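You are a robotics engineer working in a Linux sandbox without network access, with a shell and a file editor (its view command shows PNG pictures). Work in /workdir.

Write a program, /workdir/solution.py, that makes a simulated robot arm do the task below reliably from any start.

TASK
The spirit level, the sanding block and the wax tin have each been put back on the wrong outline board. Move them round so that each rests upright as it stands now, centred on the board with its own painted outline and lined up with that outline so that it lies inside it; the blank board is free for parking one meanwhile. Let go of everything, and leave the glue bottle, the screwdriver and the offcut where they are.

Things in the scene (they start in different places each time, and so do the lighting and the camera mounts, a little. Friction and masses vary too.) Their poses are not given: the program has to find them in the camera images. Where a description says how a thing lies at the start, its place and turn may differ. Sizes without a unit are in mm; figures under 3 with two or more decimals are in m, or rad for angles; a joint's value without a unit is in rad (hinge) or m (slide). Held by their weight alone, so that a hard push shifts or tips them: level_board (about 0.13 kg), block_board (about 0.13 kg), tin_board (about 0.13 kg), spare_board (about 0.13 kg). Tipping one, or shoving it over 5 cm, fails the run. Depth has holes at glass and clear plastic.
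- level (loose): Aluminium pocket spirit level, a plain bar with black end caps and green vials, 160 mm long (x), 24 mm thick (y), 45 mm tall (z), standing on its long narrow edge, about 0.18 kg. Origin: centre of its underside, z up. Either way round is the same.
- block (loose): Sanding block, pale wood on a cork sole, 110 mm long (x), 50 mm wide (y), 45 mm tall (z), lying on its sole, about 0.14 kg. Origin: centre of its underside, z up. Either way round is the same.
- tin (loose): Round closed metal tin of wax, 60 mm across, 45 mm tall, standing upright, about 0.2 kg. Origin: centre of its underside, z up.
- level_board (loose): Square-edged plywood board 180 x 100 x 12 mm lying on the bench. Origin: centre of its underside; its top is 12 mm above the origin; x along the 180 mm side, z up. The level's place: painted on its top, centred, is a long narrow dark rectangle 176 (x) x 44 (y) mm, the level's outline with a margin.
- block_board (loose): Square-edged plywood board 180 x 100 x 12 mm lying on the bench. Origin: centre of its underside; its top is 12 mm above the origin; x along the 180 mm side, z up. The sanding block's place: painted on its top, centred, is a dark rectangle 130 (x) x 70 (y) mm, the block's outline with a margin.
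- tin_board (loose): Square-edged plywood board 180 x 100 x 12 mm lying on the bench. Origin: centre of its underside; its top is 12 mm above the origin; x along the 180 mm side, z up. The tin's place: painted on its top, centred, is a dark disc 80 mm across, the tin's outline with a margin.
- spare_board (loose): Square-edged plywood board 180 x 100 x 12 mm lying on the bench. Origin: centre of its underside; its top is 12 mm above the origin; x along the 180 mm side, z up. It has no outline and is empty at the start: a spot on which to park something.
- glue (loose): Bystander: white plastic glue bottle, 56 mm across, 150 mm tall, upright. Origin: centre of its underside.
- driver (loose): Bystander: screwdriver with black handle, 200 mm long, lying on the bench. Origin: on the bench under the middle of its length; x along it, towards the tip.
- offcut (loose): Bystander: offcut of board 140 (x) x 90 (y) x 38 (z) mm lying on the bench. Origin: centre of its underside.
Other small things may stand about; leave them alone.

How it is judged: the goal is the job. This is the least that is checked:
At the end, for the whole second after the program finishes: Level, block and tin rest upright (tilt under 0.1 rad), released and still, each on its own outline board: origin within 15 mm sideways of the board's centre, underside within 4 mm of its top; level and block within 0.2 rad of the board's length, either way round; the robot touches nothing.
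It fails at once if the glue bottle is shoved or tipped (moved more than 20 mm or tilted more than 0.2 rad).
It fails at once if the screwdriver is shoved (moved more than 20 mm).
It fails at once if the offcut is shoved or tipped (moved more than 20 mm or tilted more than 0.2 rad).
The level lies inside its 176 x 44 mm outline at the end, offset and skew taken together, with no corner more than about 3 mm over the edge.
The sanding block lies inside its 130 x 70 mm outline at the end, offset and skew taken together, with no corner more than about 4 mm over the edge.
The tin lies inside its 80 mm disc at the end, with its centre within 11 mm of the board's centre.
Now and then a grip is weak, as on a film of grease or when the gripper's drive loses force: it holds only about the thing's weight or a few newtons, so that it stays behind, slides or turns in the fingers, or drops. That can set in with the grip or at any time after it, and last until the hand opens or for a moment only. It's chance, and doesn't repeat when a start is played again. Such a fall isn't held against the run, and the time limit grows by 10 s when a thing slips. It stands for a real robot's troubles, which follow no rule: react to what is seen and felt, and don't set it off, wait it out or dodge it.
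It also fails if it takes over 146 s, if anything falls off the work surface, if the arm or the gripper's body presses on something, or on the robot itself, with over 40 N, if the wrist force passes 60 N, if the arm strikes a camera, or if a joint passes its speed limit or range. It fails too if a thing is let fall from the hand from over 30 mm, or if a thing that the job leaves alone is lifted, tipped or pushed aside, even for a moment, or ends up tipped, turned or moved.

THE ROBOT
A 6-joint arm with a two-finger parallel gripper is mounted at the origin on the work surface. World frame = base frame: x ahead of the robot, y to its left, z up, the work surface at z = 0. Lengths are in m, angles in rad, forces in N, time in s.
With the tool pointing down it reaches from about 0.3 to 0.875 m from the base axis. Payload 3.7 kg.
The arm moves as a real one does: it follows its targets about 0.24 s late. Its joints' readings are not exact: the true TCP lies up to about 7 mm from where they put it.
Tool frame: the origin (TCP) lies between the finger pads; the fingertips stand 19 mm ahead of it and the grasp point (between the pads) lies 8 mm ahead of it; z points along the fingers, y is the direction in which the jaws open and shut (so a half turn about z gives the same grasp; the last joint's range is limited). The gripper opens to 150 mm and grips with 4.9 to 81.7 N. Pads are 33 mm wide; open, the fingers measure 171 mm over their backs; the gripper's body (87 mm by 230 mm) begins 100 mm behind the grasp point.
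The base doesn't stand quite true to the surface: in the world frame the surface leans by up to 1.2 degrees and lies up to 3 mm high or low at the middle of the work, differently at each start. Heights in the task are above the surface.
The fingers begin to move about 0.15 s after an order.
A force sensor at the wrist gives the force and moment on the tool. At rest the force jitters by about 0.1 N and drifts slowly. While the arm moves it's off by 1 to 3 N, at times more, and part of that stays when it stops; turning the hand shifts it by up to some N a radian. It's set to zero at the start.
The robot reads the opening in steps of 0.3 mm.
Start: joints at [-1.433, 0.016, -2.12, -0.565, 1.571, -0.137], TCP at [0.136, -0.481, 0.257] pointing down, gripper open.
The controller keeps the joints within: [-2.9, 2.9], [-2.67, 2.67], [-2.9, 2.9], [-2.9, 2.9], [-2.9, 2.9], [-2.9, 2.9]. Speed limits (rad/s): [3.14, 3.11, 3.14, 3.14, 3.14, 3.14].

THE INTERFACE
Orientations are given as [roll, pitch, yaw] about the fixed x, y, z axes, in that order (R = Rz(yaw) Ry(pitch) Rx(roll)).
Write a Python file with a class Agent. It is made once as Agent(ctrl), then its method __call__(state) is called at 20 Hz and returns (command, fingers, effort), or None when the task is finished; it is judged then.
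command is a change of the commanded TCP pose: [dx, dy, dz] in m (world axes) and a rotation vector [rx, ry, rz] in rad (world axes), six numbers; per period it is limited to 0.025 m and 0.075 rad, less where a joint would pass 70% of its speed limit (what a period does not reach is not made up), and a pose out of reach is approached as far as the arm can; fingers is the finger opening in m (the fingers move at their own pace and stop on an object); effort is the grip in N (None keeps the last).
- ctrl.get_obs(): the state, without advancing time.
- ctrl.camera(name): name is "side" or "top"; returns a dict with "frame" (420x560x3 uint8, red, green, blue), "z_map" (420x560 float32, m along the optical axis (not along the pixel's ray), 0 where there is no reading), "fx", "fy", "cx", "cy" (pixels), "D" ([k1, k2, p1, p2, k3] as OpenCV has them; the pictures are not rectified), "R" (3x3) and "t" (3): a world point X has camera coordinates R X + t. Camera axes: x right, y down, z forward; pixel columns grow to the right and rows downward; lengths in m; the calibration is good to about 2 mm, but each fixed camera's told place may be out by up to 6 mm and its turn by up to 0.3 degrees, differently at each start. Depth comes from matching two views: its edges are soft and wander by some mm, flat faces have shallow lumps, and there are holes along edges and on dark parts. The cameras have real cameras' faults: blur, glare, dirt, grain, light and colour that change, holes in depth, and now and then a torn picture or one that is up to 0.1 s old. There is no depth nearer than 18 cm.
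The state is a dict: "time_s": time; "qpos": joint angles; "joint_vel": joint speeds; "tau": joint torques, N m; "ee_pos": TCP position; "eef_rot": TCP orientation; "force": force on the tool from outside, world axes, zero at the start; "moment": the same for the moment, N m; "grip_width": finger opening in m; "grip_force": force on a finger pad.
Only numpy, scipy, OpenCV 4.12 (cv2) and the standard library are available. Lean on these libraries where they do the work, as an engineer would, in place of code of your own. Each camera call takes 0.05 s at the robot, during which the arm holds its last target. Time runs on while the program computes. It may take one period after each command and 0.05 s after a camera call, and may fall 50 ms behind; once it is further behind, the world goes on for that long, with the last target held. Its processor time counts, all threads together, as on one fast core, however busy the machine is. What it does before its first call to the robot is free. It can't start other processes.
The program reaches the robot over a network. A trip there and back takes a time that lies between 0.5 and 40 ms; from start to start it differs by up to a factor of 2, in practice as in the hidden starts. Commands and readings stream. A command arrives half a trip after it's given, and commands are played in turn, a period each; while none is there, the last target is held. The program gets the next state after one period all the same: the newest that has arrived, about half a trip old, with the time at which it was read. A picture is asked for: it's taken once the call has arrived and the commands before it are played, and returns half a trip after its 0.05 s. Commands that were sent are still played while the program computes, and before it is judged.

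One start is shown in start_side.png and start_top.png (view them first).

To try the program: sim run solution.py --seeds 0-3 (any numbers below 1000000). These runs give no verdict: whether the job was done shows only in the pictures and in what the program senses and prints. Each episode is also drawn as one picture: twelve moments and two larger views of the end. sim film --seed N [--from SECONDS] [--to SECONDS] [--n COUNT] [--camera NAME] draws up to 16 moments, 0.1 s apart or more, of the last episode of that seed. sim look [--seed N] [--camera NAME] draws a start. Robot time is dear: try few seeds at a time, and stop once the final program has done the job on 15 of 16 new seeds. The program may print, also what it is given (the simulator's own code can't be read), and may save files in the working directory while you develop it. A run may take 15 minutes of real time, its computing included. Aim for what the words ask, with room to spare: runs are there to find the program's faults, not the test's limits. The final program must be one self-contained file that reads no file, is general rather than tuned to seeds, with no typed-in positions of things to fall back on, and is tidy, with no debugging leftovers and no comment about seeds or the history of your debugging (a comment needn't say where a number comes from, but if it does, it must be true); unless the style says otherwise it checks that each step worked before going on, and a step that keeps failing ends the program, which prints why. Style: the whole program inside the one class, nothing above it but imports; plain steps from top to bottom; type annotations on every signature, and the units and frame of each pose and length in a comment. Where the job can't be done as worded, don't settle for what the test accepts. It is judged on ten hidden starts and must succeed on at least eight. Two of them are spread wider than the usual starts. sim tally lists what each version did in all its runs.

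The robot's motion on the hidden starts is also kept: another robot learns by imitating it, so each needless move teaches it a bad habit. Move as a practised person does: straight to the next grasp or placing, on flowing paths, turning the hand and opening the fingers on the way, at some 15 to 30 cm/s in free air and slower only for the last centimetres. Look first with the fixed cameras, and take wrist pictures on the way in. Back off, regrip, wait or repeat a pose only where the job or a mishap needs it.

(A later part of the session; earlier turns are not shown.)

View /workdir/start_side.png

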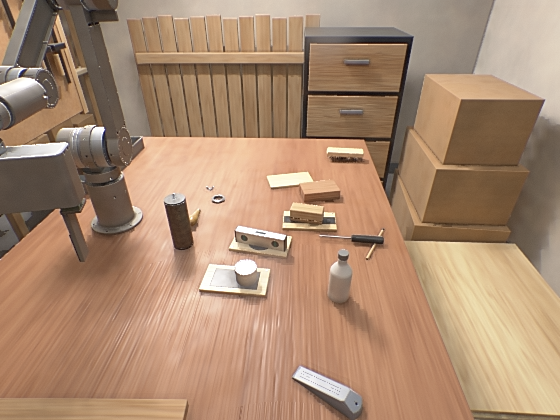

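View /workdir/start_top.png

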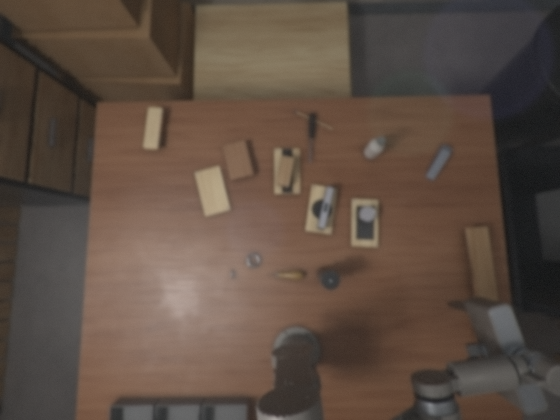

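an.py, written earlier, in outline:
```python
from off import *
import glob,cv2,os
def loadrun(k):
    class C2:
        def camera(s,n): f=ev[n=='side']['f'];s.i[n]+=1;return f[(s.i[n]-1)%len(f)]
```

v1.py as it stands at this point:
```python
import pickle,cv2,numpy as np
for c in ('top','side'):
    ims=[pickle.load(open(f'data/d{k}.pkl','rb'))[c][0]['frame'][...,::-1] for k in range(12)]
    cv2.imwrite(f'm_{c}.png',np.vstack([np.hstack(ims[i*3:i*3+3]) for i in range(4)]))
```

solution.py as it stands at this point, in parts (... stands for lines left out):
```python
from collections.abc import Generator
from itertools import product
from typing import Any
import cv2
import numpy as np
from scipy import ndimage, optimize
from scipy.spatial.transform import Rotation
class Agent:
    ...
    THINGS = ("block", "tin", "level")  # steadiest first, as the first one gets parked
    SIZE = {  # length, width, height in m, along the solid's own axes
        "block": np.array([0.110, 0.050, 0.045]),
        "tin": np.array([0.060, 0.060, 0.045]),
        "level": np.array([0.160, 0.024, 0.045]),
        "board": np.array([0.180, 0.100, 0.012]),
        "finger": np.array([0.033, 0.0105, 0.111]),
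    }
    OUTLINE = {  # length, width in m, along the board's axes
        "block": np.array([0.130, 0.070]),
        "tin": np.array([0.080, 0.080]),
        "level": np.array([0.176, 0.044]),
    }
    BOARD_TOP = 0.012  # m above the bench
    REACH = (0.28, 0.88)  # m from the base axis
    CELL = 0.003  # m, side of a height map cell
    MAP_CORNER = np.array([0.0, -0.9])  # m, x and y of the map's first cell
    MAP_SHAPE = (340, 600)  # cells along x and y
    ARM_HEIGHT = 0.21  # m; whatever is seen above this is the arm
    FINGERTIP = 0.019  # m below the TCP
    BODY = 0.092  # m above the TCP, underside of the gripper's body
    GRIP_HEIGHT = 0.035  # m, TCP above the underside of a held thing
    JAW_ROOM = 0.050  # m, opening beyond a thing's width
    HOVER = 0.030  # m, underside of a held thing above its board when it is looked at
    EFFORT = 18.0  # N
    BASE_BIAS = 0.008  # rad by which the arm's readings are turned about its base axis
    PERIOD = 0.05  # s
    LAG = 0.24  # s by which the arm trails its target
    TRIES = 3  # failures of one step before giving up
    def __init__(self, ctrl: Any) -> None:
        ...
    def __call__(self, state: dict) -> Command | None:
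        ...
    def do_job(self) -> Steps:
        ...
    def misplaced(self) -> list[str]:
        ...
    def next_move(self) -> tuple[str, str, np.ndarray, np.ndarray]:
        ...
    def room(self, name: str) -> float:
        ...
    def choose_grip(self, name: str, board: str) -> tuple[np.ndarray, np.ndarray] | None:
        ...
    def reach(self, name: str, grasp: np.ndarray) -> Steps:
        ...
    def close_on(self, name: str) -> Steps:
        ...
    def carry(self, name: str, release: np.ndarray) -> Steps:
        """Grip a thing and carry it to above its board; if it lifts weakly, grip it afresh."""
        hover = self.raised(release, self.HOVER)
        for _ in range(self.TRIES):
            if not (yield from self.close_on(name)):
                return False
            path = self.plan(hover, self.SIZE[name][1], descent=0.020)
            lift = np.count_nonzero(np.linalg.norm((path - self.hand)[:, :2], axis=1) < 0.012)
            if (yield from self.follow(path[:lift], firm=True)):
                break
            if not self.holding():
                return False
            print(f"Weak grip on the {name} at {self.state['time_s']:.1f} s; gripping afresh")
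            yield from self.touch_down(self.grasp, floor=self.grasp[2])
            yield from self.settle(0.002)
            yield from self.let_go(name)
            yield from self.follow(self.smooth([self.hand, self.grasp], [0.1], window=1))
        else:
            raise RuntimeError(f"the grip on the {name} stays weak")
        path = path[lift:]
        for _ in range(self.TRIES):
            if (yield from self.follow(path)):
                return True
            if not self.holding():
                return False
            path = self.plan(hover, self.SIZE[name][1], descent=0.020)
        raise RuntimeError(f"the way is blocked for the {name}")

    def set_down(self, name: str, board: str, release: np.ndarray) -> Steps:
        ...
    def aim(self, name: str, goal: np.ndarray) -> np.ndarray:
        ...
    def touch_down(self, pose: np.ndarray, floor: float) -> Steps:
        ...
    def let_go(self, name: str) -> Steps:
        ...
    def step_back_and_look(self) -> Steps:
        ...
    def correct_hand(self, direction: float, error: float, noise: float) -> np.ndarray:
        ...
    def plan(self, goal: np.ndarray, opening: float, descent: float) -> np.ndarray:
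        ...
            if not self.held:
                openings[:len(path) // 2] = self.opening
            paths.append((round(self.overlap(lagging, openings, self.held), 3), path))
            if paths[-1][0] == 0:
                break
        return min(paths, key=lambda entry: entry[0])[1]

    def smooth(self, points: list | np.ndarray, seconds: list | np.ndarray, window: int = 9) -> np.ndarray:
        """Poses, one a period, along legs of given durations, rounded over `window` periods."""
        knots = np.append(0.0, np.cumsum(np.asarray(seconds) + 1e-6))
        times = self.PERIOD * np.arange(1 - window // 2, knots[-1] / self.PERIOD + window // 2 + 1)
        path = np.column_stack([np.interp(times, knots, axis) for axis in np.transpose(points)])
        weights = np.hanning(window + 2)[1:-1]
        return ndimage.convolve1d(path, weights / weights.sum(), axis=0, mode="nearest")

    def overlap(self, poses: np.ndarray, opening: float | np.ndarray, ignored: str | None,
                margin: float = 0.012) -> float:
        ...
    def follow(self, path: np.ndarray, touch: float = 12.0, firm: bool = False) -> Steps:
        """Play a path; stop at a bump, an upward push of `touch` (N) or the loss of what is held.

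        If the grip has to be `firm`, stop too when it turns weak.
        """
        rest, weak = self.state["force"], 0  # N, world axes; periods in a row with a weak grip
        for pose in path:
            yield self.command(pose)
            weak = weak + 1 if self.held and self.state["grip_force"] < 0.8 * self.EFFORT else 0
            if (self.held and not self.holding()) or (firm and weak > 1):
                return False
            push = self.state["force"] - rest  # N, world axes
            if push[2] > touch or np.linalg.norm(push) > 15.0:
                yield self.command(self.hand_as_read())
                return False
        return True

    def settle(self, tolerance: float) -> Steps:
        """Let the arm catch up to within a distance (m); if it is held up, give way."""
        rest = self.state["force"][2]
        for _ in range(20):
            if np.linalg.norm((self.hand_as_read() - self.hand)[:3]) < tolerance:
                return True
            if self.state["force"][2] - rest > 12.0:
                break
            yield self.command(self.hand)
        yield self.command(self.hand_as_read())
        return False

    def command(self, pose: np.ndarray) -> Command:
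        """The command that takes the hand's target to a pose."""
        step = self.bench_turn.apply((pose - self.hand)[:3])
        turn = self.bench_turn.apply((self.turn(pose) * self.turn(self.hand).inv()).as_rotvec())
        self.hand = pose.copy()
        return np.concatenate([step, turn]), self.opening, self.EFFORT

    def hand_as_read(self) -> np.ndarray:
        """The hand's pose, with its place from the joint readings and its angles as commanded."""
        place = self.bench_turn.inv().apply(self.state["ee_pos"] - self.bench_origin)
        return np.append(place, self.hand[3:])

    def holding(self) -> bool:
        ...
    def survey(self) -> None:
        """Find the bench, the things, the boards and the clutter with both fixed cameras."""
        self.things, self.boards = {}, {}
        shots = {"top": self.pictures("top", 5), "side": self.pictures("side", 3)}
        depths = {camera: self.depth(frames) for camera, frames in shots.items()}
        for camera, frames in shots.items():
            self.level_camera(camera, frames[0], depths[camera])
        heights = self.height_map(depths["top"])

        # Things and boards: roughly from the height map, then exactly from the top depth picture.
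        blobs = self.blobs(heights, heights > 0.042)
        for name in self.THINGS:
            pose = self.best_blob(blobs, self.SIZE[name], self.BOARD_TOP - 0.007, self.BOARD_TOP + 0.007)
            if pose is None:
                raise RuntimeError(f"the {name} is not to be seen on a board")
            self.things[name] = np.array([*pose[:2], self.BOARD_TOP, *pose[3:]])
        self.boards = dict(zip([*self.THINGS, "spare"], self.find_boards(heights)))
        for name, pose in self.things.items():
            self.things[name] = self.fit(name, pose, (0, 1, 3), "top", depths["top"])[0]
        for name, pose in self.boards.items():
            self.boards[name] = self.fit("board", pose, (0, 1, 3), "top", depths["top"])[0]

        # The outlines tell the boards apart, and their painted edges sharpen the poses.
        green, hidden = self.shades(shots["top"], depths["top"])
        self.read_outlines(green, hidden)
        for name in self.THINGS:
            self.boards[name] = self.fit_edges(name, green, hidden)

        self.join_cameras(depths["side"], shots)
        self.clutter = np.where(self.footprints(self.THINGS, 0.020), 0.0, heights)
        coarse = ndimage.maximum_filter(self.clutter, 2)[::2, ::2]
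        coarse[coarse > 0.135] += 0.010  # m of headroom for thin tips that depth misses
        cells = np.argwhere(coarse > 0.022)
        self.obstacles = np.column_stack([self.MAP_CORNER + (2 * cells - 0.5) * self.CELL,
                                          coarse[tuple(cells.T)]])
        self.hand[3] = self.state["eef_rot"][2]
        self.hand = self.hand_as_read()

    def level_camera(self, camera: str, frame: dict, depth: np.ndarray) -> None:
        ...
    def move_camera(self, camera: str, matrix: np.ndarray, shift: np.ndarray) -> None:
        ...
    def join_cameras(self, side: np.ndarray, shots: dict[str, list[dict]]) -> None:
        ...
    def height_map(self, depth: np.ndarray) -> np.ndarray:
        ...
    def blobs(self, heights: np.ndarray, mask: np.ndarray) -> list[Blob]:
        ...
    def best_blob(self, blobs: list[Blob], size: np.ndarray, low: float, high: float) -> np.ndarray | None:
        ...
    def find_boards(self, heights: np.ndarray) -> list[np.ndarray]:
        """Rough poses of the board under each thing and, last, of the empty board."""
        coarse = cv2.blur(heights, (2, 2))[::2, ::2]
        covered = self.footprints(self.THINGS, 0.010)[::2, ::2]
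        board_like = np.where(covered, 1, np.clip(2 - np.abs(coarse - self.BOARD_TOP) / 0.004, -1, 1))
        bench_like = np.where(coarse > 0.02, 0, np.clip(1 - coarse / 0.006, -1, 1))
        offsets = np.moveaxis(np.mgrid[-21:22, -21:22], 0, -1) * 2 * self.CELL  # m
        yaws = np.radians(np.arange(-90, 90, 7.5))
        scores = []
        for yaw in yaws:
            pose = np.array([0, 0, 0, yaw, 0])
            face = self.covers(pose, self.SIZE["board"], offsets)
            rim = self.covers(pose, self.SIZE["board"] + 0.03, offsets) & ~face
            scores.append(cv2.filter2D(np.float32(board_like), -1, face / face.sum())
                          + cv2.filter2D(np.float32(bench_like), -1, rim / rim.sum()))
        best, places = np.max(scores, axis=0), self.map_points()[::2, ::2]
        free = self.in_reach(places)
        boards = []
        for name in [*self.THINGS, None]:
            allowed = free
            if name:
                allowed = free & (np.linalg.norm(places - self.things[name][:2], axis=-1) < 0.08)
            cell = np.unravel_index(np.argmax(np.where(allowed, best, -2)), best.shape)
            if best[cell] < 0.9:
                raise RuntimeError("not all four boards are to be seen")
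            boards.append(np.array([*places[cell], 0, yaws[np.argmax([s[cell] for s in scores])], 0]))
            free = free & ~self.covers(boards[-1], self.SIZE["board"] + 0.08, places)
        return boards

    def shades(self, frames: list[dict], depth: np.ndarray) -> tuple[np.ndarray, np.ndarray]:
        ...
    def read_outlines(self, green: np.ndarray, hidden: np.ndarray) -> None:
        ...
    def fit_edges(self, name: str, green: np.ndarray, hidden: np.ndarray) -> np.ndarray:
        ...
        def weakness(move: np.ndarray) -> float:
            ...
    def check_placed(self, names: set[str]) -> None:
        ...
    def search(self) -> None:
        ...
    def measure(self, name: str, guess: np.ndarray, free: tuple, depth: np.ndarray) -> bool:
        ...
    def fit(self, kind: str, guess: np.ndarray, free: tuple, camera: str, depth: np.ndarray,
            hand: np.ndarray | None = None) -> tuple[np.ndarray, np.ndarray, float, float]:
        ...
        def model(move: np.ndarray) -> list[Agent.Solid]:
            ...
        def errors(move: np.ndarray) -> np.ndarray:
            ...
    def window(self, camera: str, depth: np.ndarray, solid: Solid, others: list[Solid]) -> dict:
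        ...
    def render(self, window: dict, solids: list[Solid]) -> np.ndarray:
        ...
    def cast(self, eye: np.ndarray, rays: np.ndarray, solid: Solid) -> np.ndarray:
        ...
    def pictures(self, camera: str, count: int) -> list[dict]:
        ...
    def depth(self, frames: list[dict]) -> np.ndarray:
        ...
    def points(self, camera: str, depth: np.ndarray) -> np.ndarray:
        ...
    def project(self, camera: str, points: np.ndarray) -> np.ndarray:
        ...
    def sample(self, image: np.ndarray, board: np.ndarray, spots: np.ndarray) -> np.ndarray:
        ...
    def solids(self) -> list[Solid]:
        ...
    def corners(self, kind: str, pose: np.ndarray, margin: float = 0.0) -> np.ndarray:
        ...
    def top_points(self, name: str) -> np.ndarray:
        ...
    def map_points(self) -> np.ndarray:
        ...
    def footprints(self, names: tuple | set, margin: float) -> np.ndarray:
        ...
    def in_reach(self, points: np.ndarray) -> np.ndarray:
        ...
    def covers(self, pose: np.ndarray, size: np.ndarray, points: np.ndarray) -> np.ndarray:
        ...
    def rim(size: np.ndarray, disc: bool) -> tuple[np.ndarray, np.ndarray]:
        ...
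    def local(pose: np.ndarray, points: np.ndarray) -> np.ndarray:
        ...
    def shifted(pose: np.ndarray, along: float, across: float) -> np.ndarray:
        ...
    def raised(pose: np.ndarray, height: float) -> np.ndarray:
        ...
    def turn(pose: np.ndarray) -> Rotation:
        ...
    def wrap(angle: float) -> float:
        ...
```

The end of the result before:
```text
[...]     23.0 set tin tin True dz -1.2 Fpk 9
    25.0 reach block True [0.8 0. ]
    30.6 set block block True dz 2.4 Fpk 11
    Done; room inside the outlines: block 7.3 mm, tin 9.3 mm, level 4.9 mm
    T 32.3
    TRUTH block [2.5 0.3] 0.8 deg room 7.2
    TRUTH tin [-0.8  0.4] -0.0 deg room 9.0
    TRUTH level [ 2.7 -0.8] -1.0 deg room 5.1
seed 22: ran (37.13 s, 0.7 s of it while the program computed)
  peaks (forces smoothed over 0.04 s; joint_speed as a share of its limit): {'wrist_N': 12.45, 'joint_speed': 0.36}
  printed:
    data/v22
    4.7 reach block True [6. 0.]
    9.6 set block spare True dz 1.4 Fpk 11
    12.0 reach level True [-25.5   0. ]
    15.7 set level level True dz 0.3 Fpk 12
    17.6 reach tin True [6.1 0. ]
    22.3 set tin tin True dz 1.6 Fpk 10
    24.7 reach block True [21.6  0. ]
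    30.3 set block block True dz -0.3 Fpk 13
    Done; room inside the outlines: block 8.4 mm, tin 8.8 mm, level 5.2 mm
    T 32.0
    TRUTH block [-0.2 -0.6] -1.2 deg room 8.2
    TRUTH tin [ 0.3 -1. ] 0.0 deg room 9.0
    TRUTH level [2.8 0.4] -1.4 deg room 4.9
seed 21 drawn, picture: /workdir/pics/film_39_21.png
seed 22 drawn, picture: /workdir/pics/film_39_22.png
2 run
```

```bash
cd /workdir; python3 - <<'E'
s=open('solution.py').read()
def sub(a,b,new):
    global s
    i=s.index(a);j=s.index(b,i);s=s[:i]+new+s[j:]
def rep(a,b):
    global s
    assert s.count(a)==1,(a,s.count(a));s=s.replace(a,b)
rep("""            yield from self.settle(0.002)
            yield from self.let_go(name)
            yield from self.follow(self.smooth([self.hand, self.grasp], [0.1], window=1))
""","""            if not self.holding():
                return False
            yield from self.settle(0.003)
            yield from self.let_go(name)
            yield from self.follow(self.line(self.grasp, speed=0.08))
            yield from self.settle(0.006)
""")
rep("""                yield self.command(self.hand_as_read())
                return False
        return True
""","""                yield from self.give_way()
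                return False
        return True
""")
sub("    def settle(","    def command(",'''    def settle(self, tolerance: float) -> Steps:
        """Let the arm catch up to within a distance (m); if it is held up, give way."""
        rest = self.state["force"][2]  # N
        for _ in range(20):
            if np.linalg.norm((self.hand_as_read() - self.hand)[:3]) < tolerance:
                return True
            if self.state["force"][2] - rest > 12.0:
                yield from self.give_way()
                return False
            yield self.command(self.hand)
        self.hand = self.hand_as_read()  # the controller has cut the motion short
        return False

    def give_way(self) -> Steps:
        """Take the target back to where the hand is, so that it stops pressing."""
        for pose in self.line(self.hand_as_read(), speed=0.35):
            yield self.command(pose)
        return True

''')
rep("""    def smooth(""",'''    def line(self, goal: np.ndarray, speed: float) -> np.ndarray:
        """Hand poses, one a period, straight to a goal at a speed (m/s)."""
        return self.smooth([self.hand, goal], [np.linalg.norm((goal - self.hand)[:3]) / speed], window=1)

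    def smooth(''')
open('solution.py','w').write(s)
E
cat > an7.py <<'E'
import re,types
from an import *
import an,off
src=open('solution.py').read().replace("            if best[cell] < 0.9:","            print('%.2f'%best[cell],end=' ')\n            if best[cell] < 0.9:").replace("        return boards\n","        print('| next %.2f'%best[free].max(),end=' ')\n        return boards\n").replace("            self.things[name] = np.array([*pose[:2]","            print('z%.0f'%(pose[2]*1e3),end=' ')\n            self.things[name] = np.array([*pose[:2]")
m=types.ModuleType('m');exec(src,m.__dict__);off.Agent=an.Agent=m.Agent
for k in range(12): a=mk(pickle.load(open(f'data/d{k}.pkl','rb')));print()
for k in range(13,24): a=loadrun(k)[0];print()
print(a.line(a.hand,.3).shape,np.diff(np.r_[[a.hand],a.line(a.hand+[.07,0,0,0,0],.35)][:,0])*1e3)
E
OMP_NUM_THREADS=1 python3 an7.py
```

```text
z12 z10 z12 1.56 1.68 1.63 1.65 | next 0.48 
z12 z11 z10 1.55 1.56 1.56 1.55 | next 0.50 
z12 z12 z12 1.59 1.60 1.54 1.55 | next 0.40 
z12 z10 z11 1.56 1.63 1.52 1.55 | next 0.46 
z12 z11 z11 1.40 1.60 1.58 1.60 | next 0.44 
z12 z10 z12 1.67 1.57 1.49 1.63 | next 0.50 
z13 z9 z11 1.56 1.63 1.66 1.56 | next 0.47 
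z12 z12 z12 1.67 1.64 1.49 1.58 | next 0.45 
z12 z10 z11 1.59 1.56 1.60 1.61 | next 0.48 
z11 z10 z11 1.57 1.55 1.57 1.62 | next 0.43 
z12 z9 z12 1.68 1.58 1.56 1.68 | next 0.46 
z13 z10 z12 1.59 1.55 1.65 1.64 | next 0.48 
z12 z11 z11 1.51 1.59 1.63 1.57 | next 0.44 
z13 z11 z12 1.58 1.62 1.60 1.60 | next 0.40 
z13 z10 z12 1.69 1.65 1.47 1.47 | next 0.45 
z13 z10 z11 1.52 1.65 1.42 1.50 | next 0.47 
z11 z11 z11 1.60 1.48 1.61 1.57 | next 0.48 
z12 z11 z10 1.58 1.65 1.48 1.57 | next 0.49 
z12 z12 z12 1.56 1.59 1.48 1.52 | next 0.42 
z13 z11 z11 1.57 1.46 1.58 1.56 | next 0.45 
z11 z9 z11 1.57 1.63 1.51 1.62 | next 0.51 
z12 z11 z11 1.54 1.56 1.58 1.60 | next 0.41 
z13 z11 z11 1.65 1.64 1.53 1.58 | next 0.52 
(1, 5) [17.5 17.5 17.5 17.5  0. ]
```

```bash
cd /workdir; sim run solution.py --seeds 100-107 | grep -v drawn
```

```text
seed 100: ran (32.62 s, 0.59 s of it while the program computed)
  peaks (forces smoothed over 0.04 s; joint_speed as a share of its limit): {'wrist_N': 12.03, 'joint_speed': 0.24}
  printed:
    Done; room inside the outlines: block 6.1 mm, tin 6.2 mm, level 3.4 mm
seed 101: ran (33.34 s, 0.53 s of it while the program computed)
  peaks (forces smoothed over 0.04 s; joint_speed as a share of its limit): {'wrist_N': 13.79, 'joint_speed': 0.33}
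  printed:
    Done; room inside the outlines: block 9.1 mm, tin 7.4 mm, level 5.9 mm
seed 102: ran (35.13 s, 0.68 s of it while the program computed)
  peaks (forces smoothed over 0.04 s; joint_speed as a share of its limit): {'wrist_N': 13.67, 'joint_speed': 0.27}
  printed:
    Done; room inside the outlines: block 6.6 mm, tin 8.6 mm, level 7.1 mm
seed 103: ran (36.52 s, 0.61 s of it while the program computed)
  peaks (forces smoothed over 0.04 s; joint_speed as a share of its limit): {'wrist_N': 16.7, 'joint_speed': 0.34}
  printed:
    Done; room inside the outlines: block 8.8 mm, tin 9.2 mm, level 5.4 mm
seed 104: ran (36.53 s, 0.53 s of it while the program computed)
  peaks (forces smoothed over 0.04 s; joint_speed as a share of its limit): {'wrist_N': 11.98, 'joint_speed': 0.31}
  printed:
    Done; room inside the outlines: block 7.2 mm, tin 6.6 mm, level 5.0 mm
seed 105: ran (32.52 s, 0.46 s of it while the program computed)
  peaks (forces smoothed over 0.04 s; joint_speed as a share of its limit): {'wrist_N': 16.48, 'joint_speed': 0.25}
  printed:
    Done; room inside the outlines: block 8.0 mm, tin 8.3 mm, level 6.0 mm
seed 106: ran (38.67 s, 0.47 s of it while the program computed)
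  peaks (forces smoothed over 0.04 s; joint_speed as a share of its limit): {'wrist_N': 18.12, 'joint_speed': 0.3}
  printed:
    Weak grip on the level at 12.6 s; gripping afresh
    Weak grip on the block at 30.2 s; gripping afresh
    Done; room inside the outlines: block 7.0 mm, tin 4.4 mm, level 7.4 mm
seed 107: ran (32.68 s, 0.42 s of it while the program computed)
  peaks (forces smoothed over 0.04 s; joint_speed as a share of its limit): {'wrist_N': 17.51, 'joint_speed': 0.29}
  printed:
    Weak grip on the block at 3.8 s; gripping afresh
    Done; room inside the outlines: block 8.1 mm, tin 8.1 mm, level 7.2 mm
8 run
```

```bash
cd /workdir; sim run solution.py --seeds 108-115 | grep -v drawn; sim tally | tail -3; python3 -c "
import cv2,numpy as np,glob
r=[]
for s in range(100,116):
    im=cv2.imread(sorted(glob.glob(f'pics/film_*_{s}.png'))[-1])[675:];t=cv2.resize(im[135:315,160:460],None,fx=1.65,fy=1.65,interpolation=cv2.INTER_CUBIC);cv2.putText(t,str(s),(5,20),0,.7,(0,255,255),2);r.append(t)
cv2.imwrite('a.png',np.vstack([np.hstack(r[i:i+4]) for i in range(0,16,4)]))"
```

View /workdir/a.png

```text
seed 108: ran (34.47 s, 0.56 s of it while the program computed)
  peaks (forces smoothed over 0.04 s; joint_speed as a share of its limit): {'wrist_N': 24.09, 'joint_speed': 0.32}
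  printed:
    Done; room inside the outlines: block 6.4 mm, tin 9.0 mm, level 5.0 mm
seed 109: ran (36.37 s, 0.55 s of it while the program computed)
  peaks (forces smoothed over 0.04 s; joint_speed as a share of its limit): {'wrist_N': 12.35, 'joint_speed': 0.22}
  printed:
    Done; room inside the outlines: block 7.1 mm, tin 7.1 mm, level 6.8 mm
seed 110: ran (35.52 s, 0.57 s of it while the program computed)
  peaks (forces smoothed over 0.04 s; joint_speed as a share of its limit): {'wrist_N': 13.33, 'joint_speed': 0.22}
  printed:
    Done; room inside the outlines: block 5.1 mm, tin 6.8 mm, level 2.4 mm
seed 111: ran (34.77 s, 0.57 s of it while the program computed)
  peaks (forces smoothed over 0.04 s; joint_speed as a share of its limit): {'wrist_N': 18.99, 'joint_speed': 0.22}
  printed:
    Done; room inside the outlines: block 6.6 mm, tin 9.6 mm, level 5.8 mm
seed 112: ran (34.66 s, 0.51 s of it while the program computed)
  peaks (forces smoothed over 0.04 s; joint_speed as a share of its limit): {'wrist_N': 17.71, 'joint_speed': 0.3}
  printed:
    Done; room inside the outlines: block 7.0 mm, tin 7.4 mm, level 7.7 mm
seed 113: ran (35.68 s, 0.62 s of it while the program computed)
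  peaks (forces smoothed over 0.04 s; joint_speed as a share of its limit): {'wrist_N': 14.28, 'joint_speed': 0.31}
  printed:
    Done; room inside the outlines: block 6.4 mm, tin 5.7 mm, level 5.6 mm
seed 114: ran (36.08 s, 0.64 s of it while the program computed)
  peaks (forces smoothed over 0.04 s; joint_speed as a share of its limit): {'wrist_N': 11.41, 'joint_speed': 0.28}
  printed:
    Weak grip on the block at 26.4 s; gripping afresh
    Done; room inside the outlines: block 7.5 mm, tin 9.5 mm, level 6.8 mm
seed 115: ran (35.2 s, 0.48 s of it while the program computed)
  peaks (forces smoothed over 0.04 s; joint_speed as a share of its limit): {'wrist_N': 16.76, 'joint_speed': 0.22}
  printed:
    Done; room inside the outlines: block 8.4 mm, tin 8.2 mm, level 5.6 mm
8 run
version 8, inj.py: 4 runs, on seeds 17-20; peak wrist force 27 N, highest fall 54 mm, largest shift of a thing to be left alone 8 mm
version 9, dev.py: 2 runs, on seeds 21-22; peak wrist force 17 N, highest fall 0 mm, largest shift of a thing to be left alone 0 mm
version 10, solution.py as it stands: 16 runs, on seeds 100-115; peak wrist force 24 N, highest fall 0 mm, largest shift of a thing to be left alone 0 mm
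```

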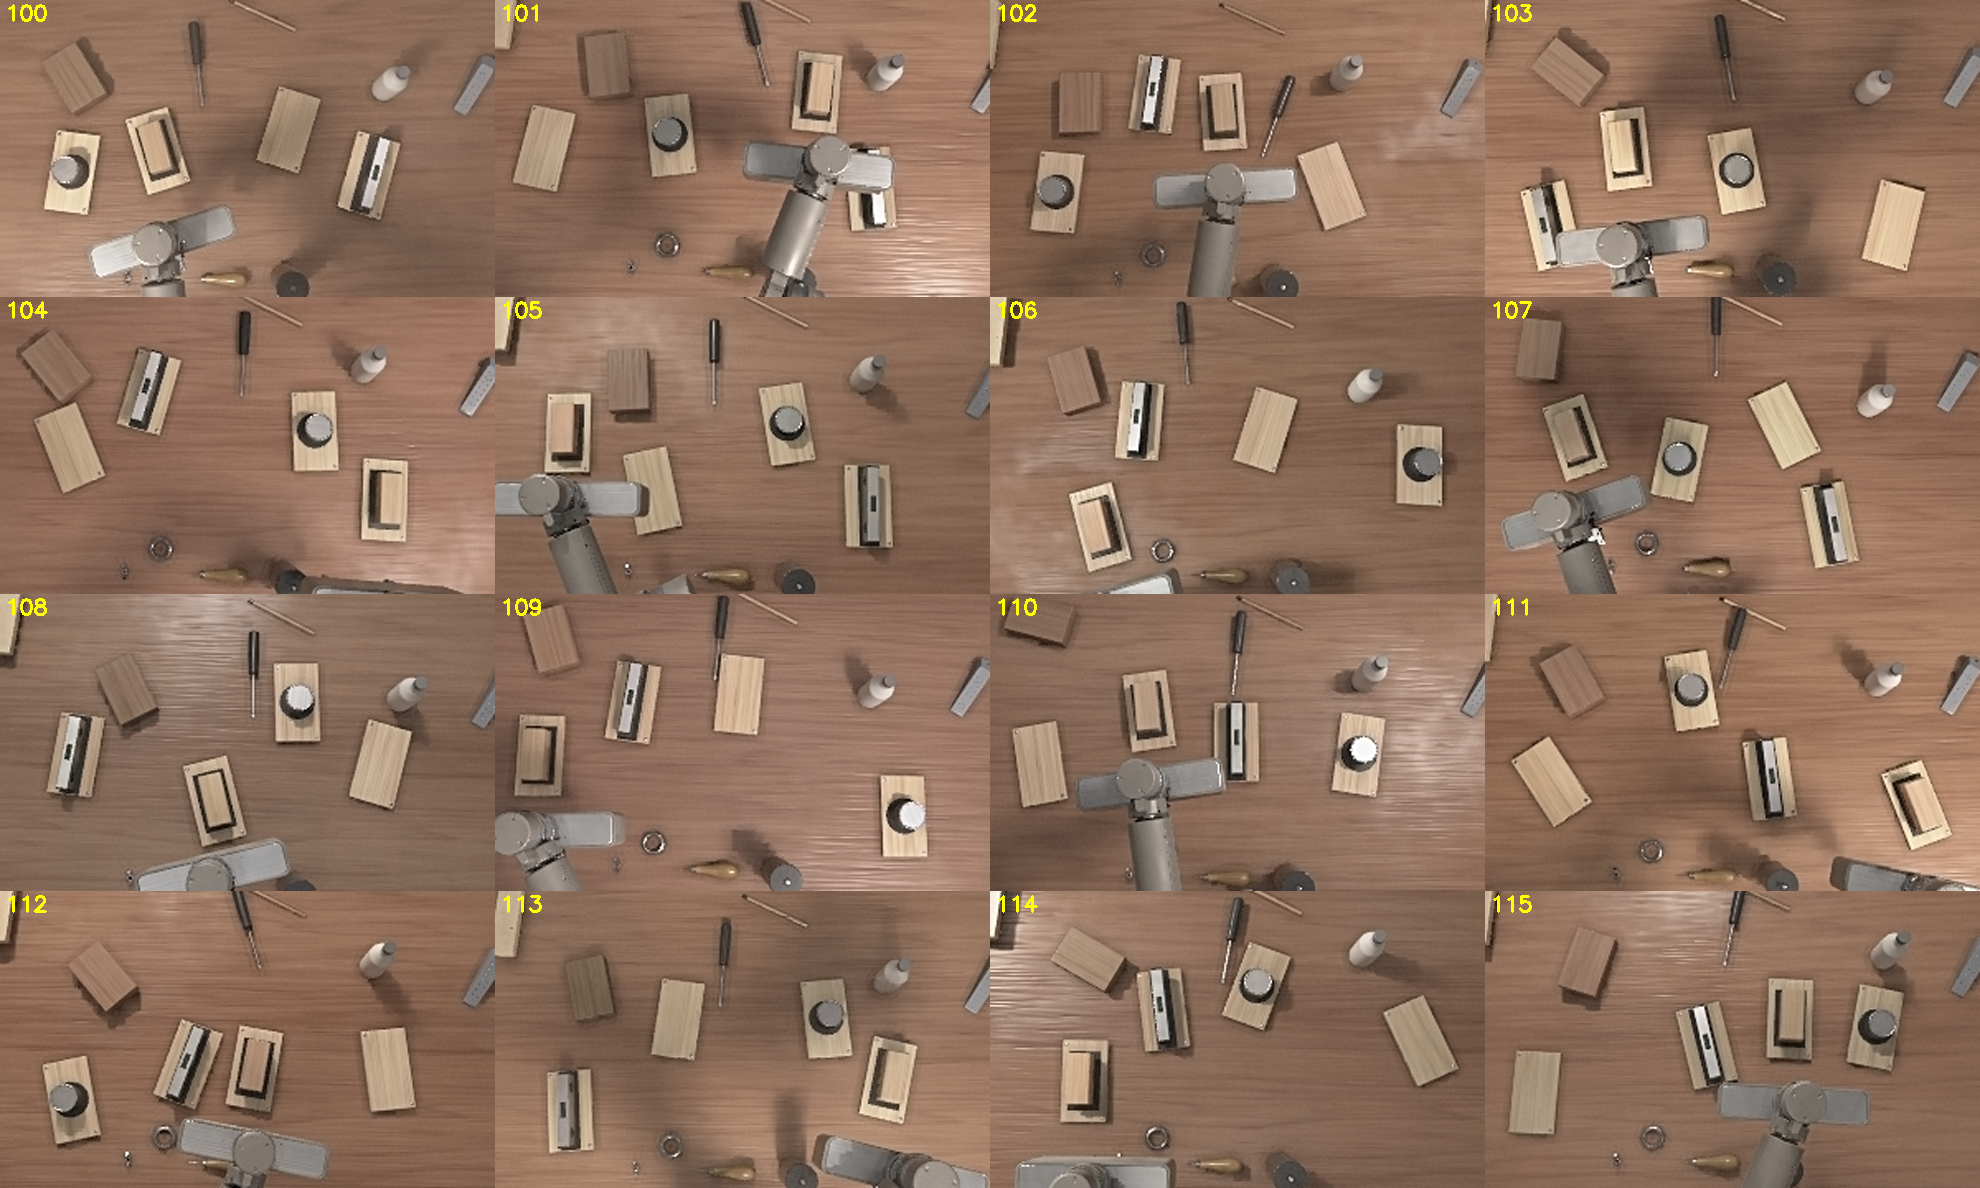

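```bash
cd /workdir; python3 - <<'E'
import ast,re
s=open('solution.py').read();t=ast.parse(s)
print([type(n).__name__ for n in t.body])
F=[f for f in ast.walk(t) if isinstance(f,ast.FunctionDef)]
print('unannotated',[f.name for f in F if f.returns is None or any(a.annotation is None and a.arg!='self' for a in f.args.args)])
print('unused',[n for n in [f.name for f in F]+re.findall(r'^    ([A-Z_]+) =',s,re.M) if len(re.findall(r'\b'+n+r'\b',s))<2])
print(re.findall(r'seed|debug|\bopen\(|pickle',s),len(s.splitlines()))
E
rm -rf data __pycache__; mkdir -p scratch; mv an*.py v?.py p2.py proto.py prof.py off.py lib.py rescue.py exp1.py dump.py dev.py inj.py a.png b.png m_*.png scratch/; ls; sim tally | tail -1
```

```text
['ImportFrom', 'ImportFrom', 'ImportFrom', 'Import', 'Import', 'ImportFrom', 'ImportFrom', 'ClassDef']
unannotated []
unused ['__init__', '__call__']
[] 872
pics
scratch
solution.py
start_side.png
start_top.png
version 10, solution.py as it stands: 16 runs, on seeds 100-115; peak wrist force 24 N, highest fall 0 mm, largest shift of a thing to be left alone 0 mm
```

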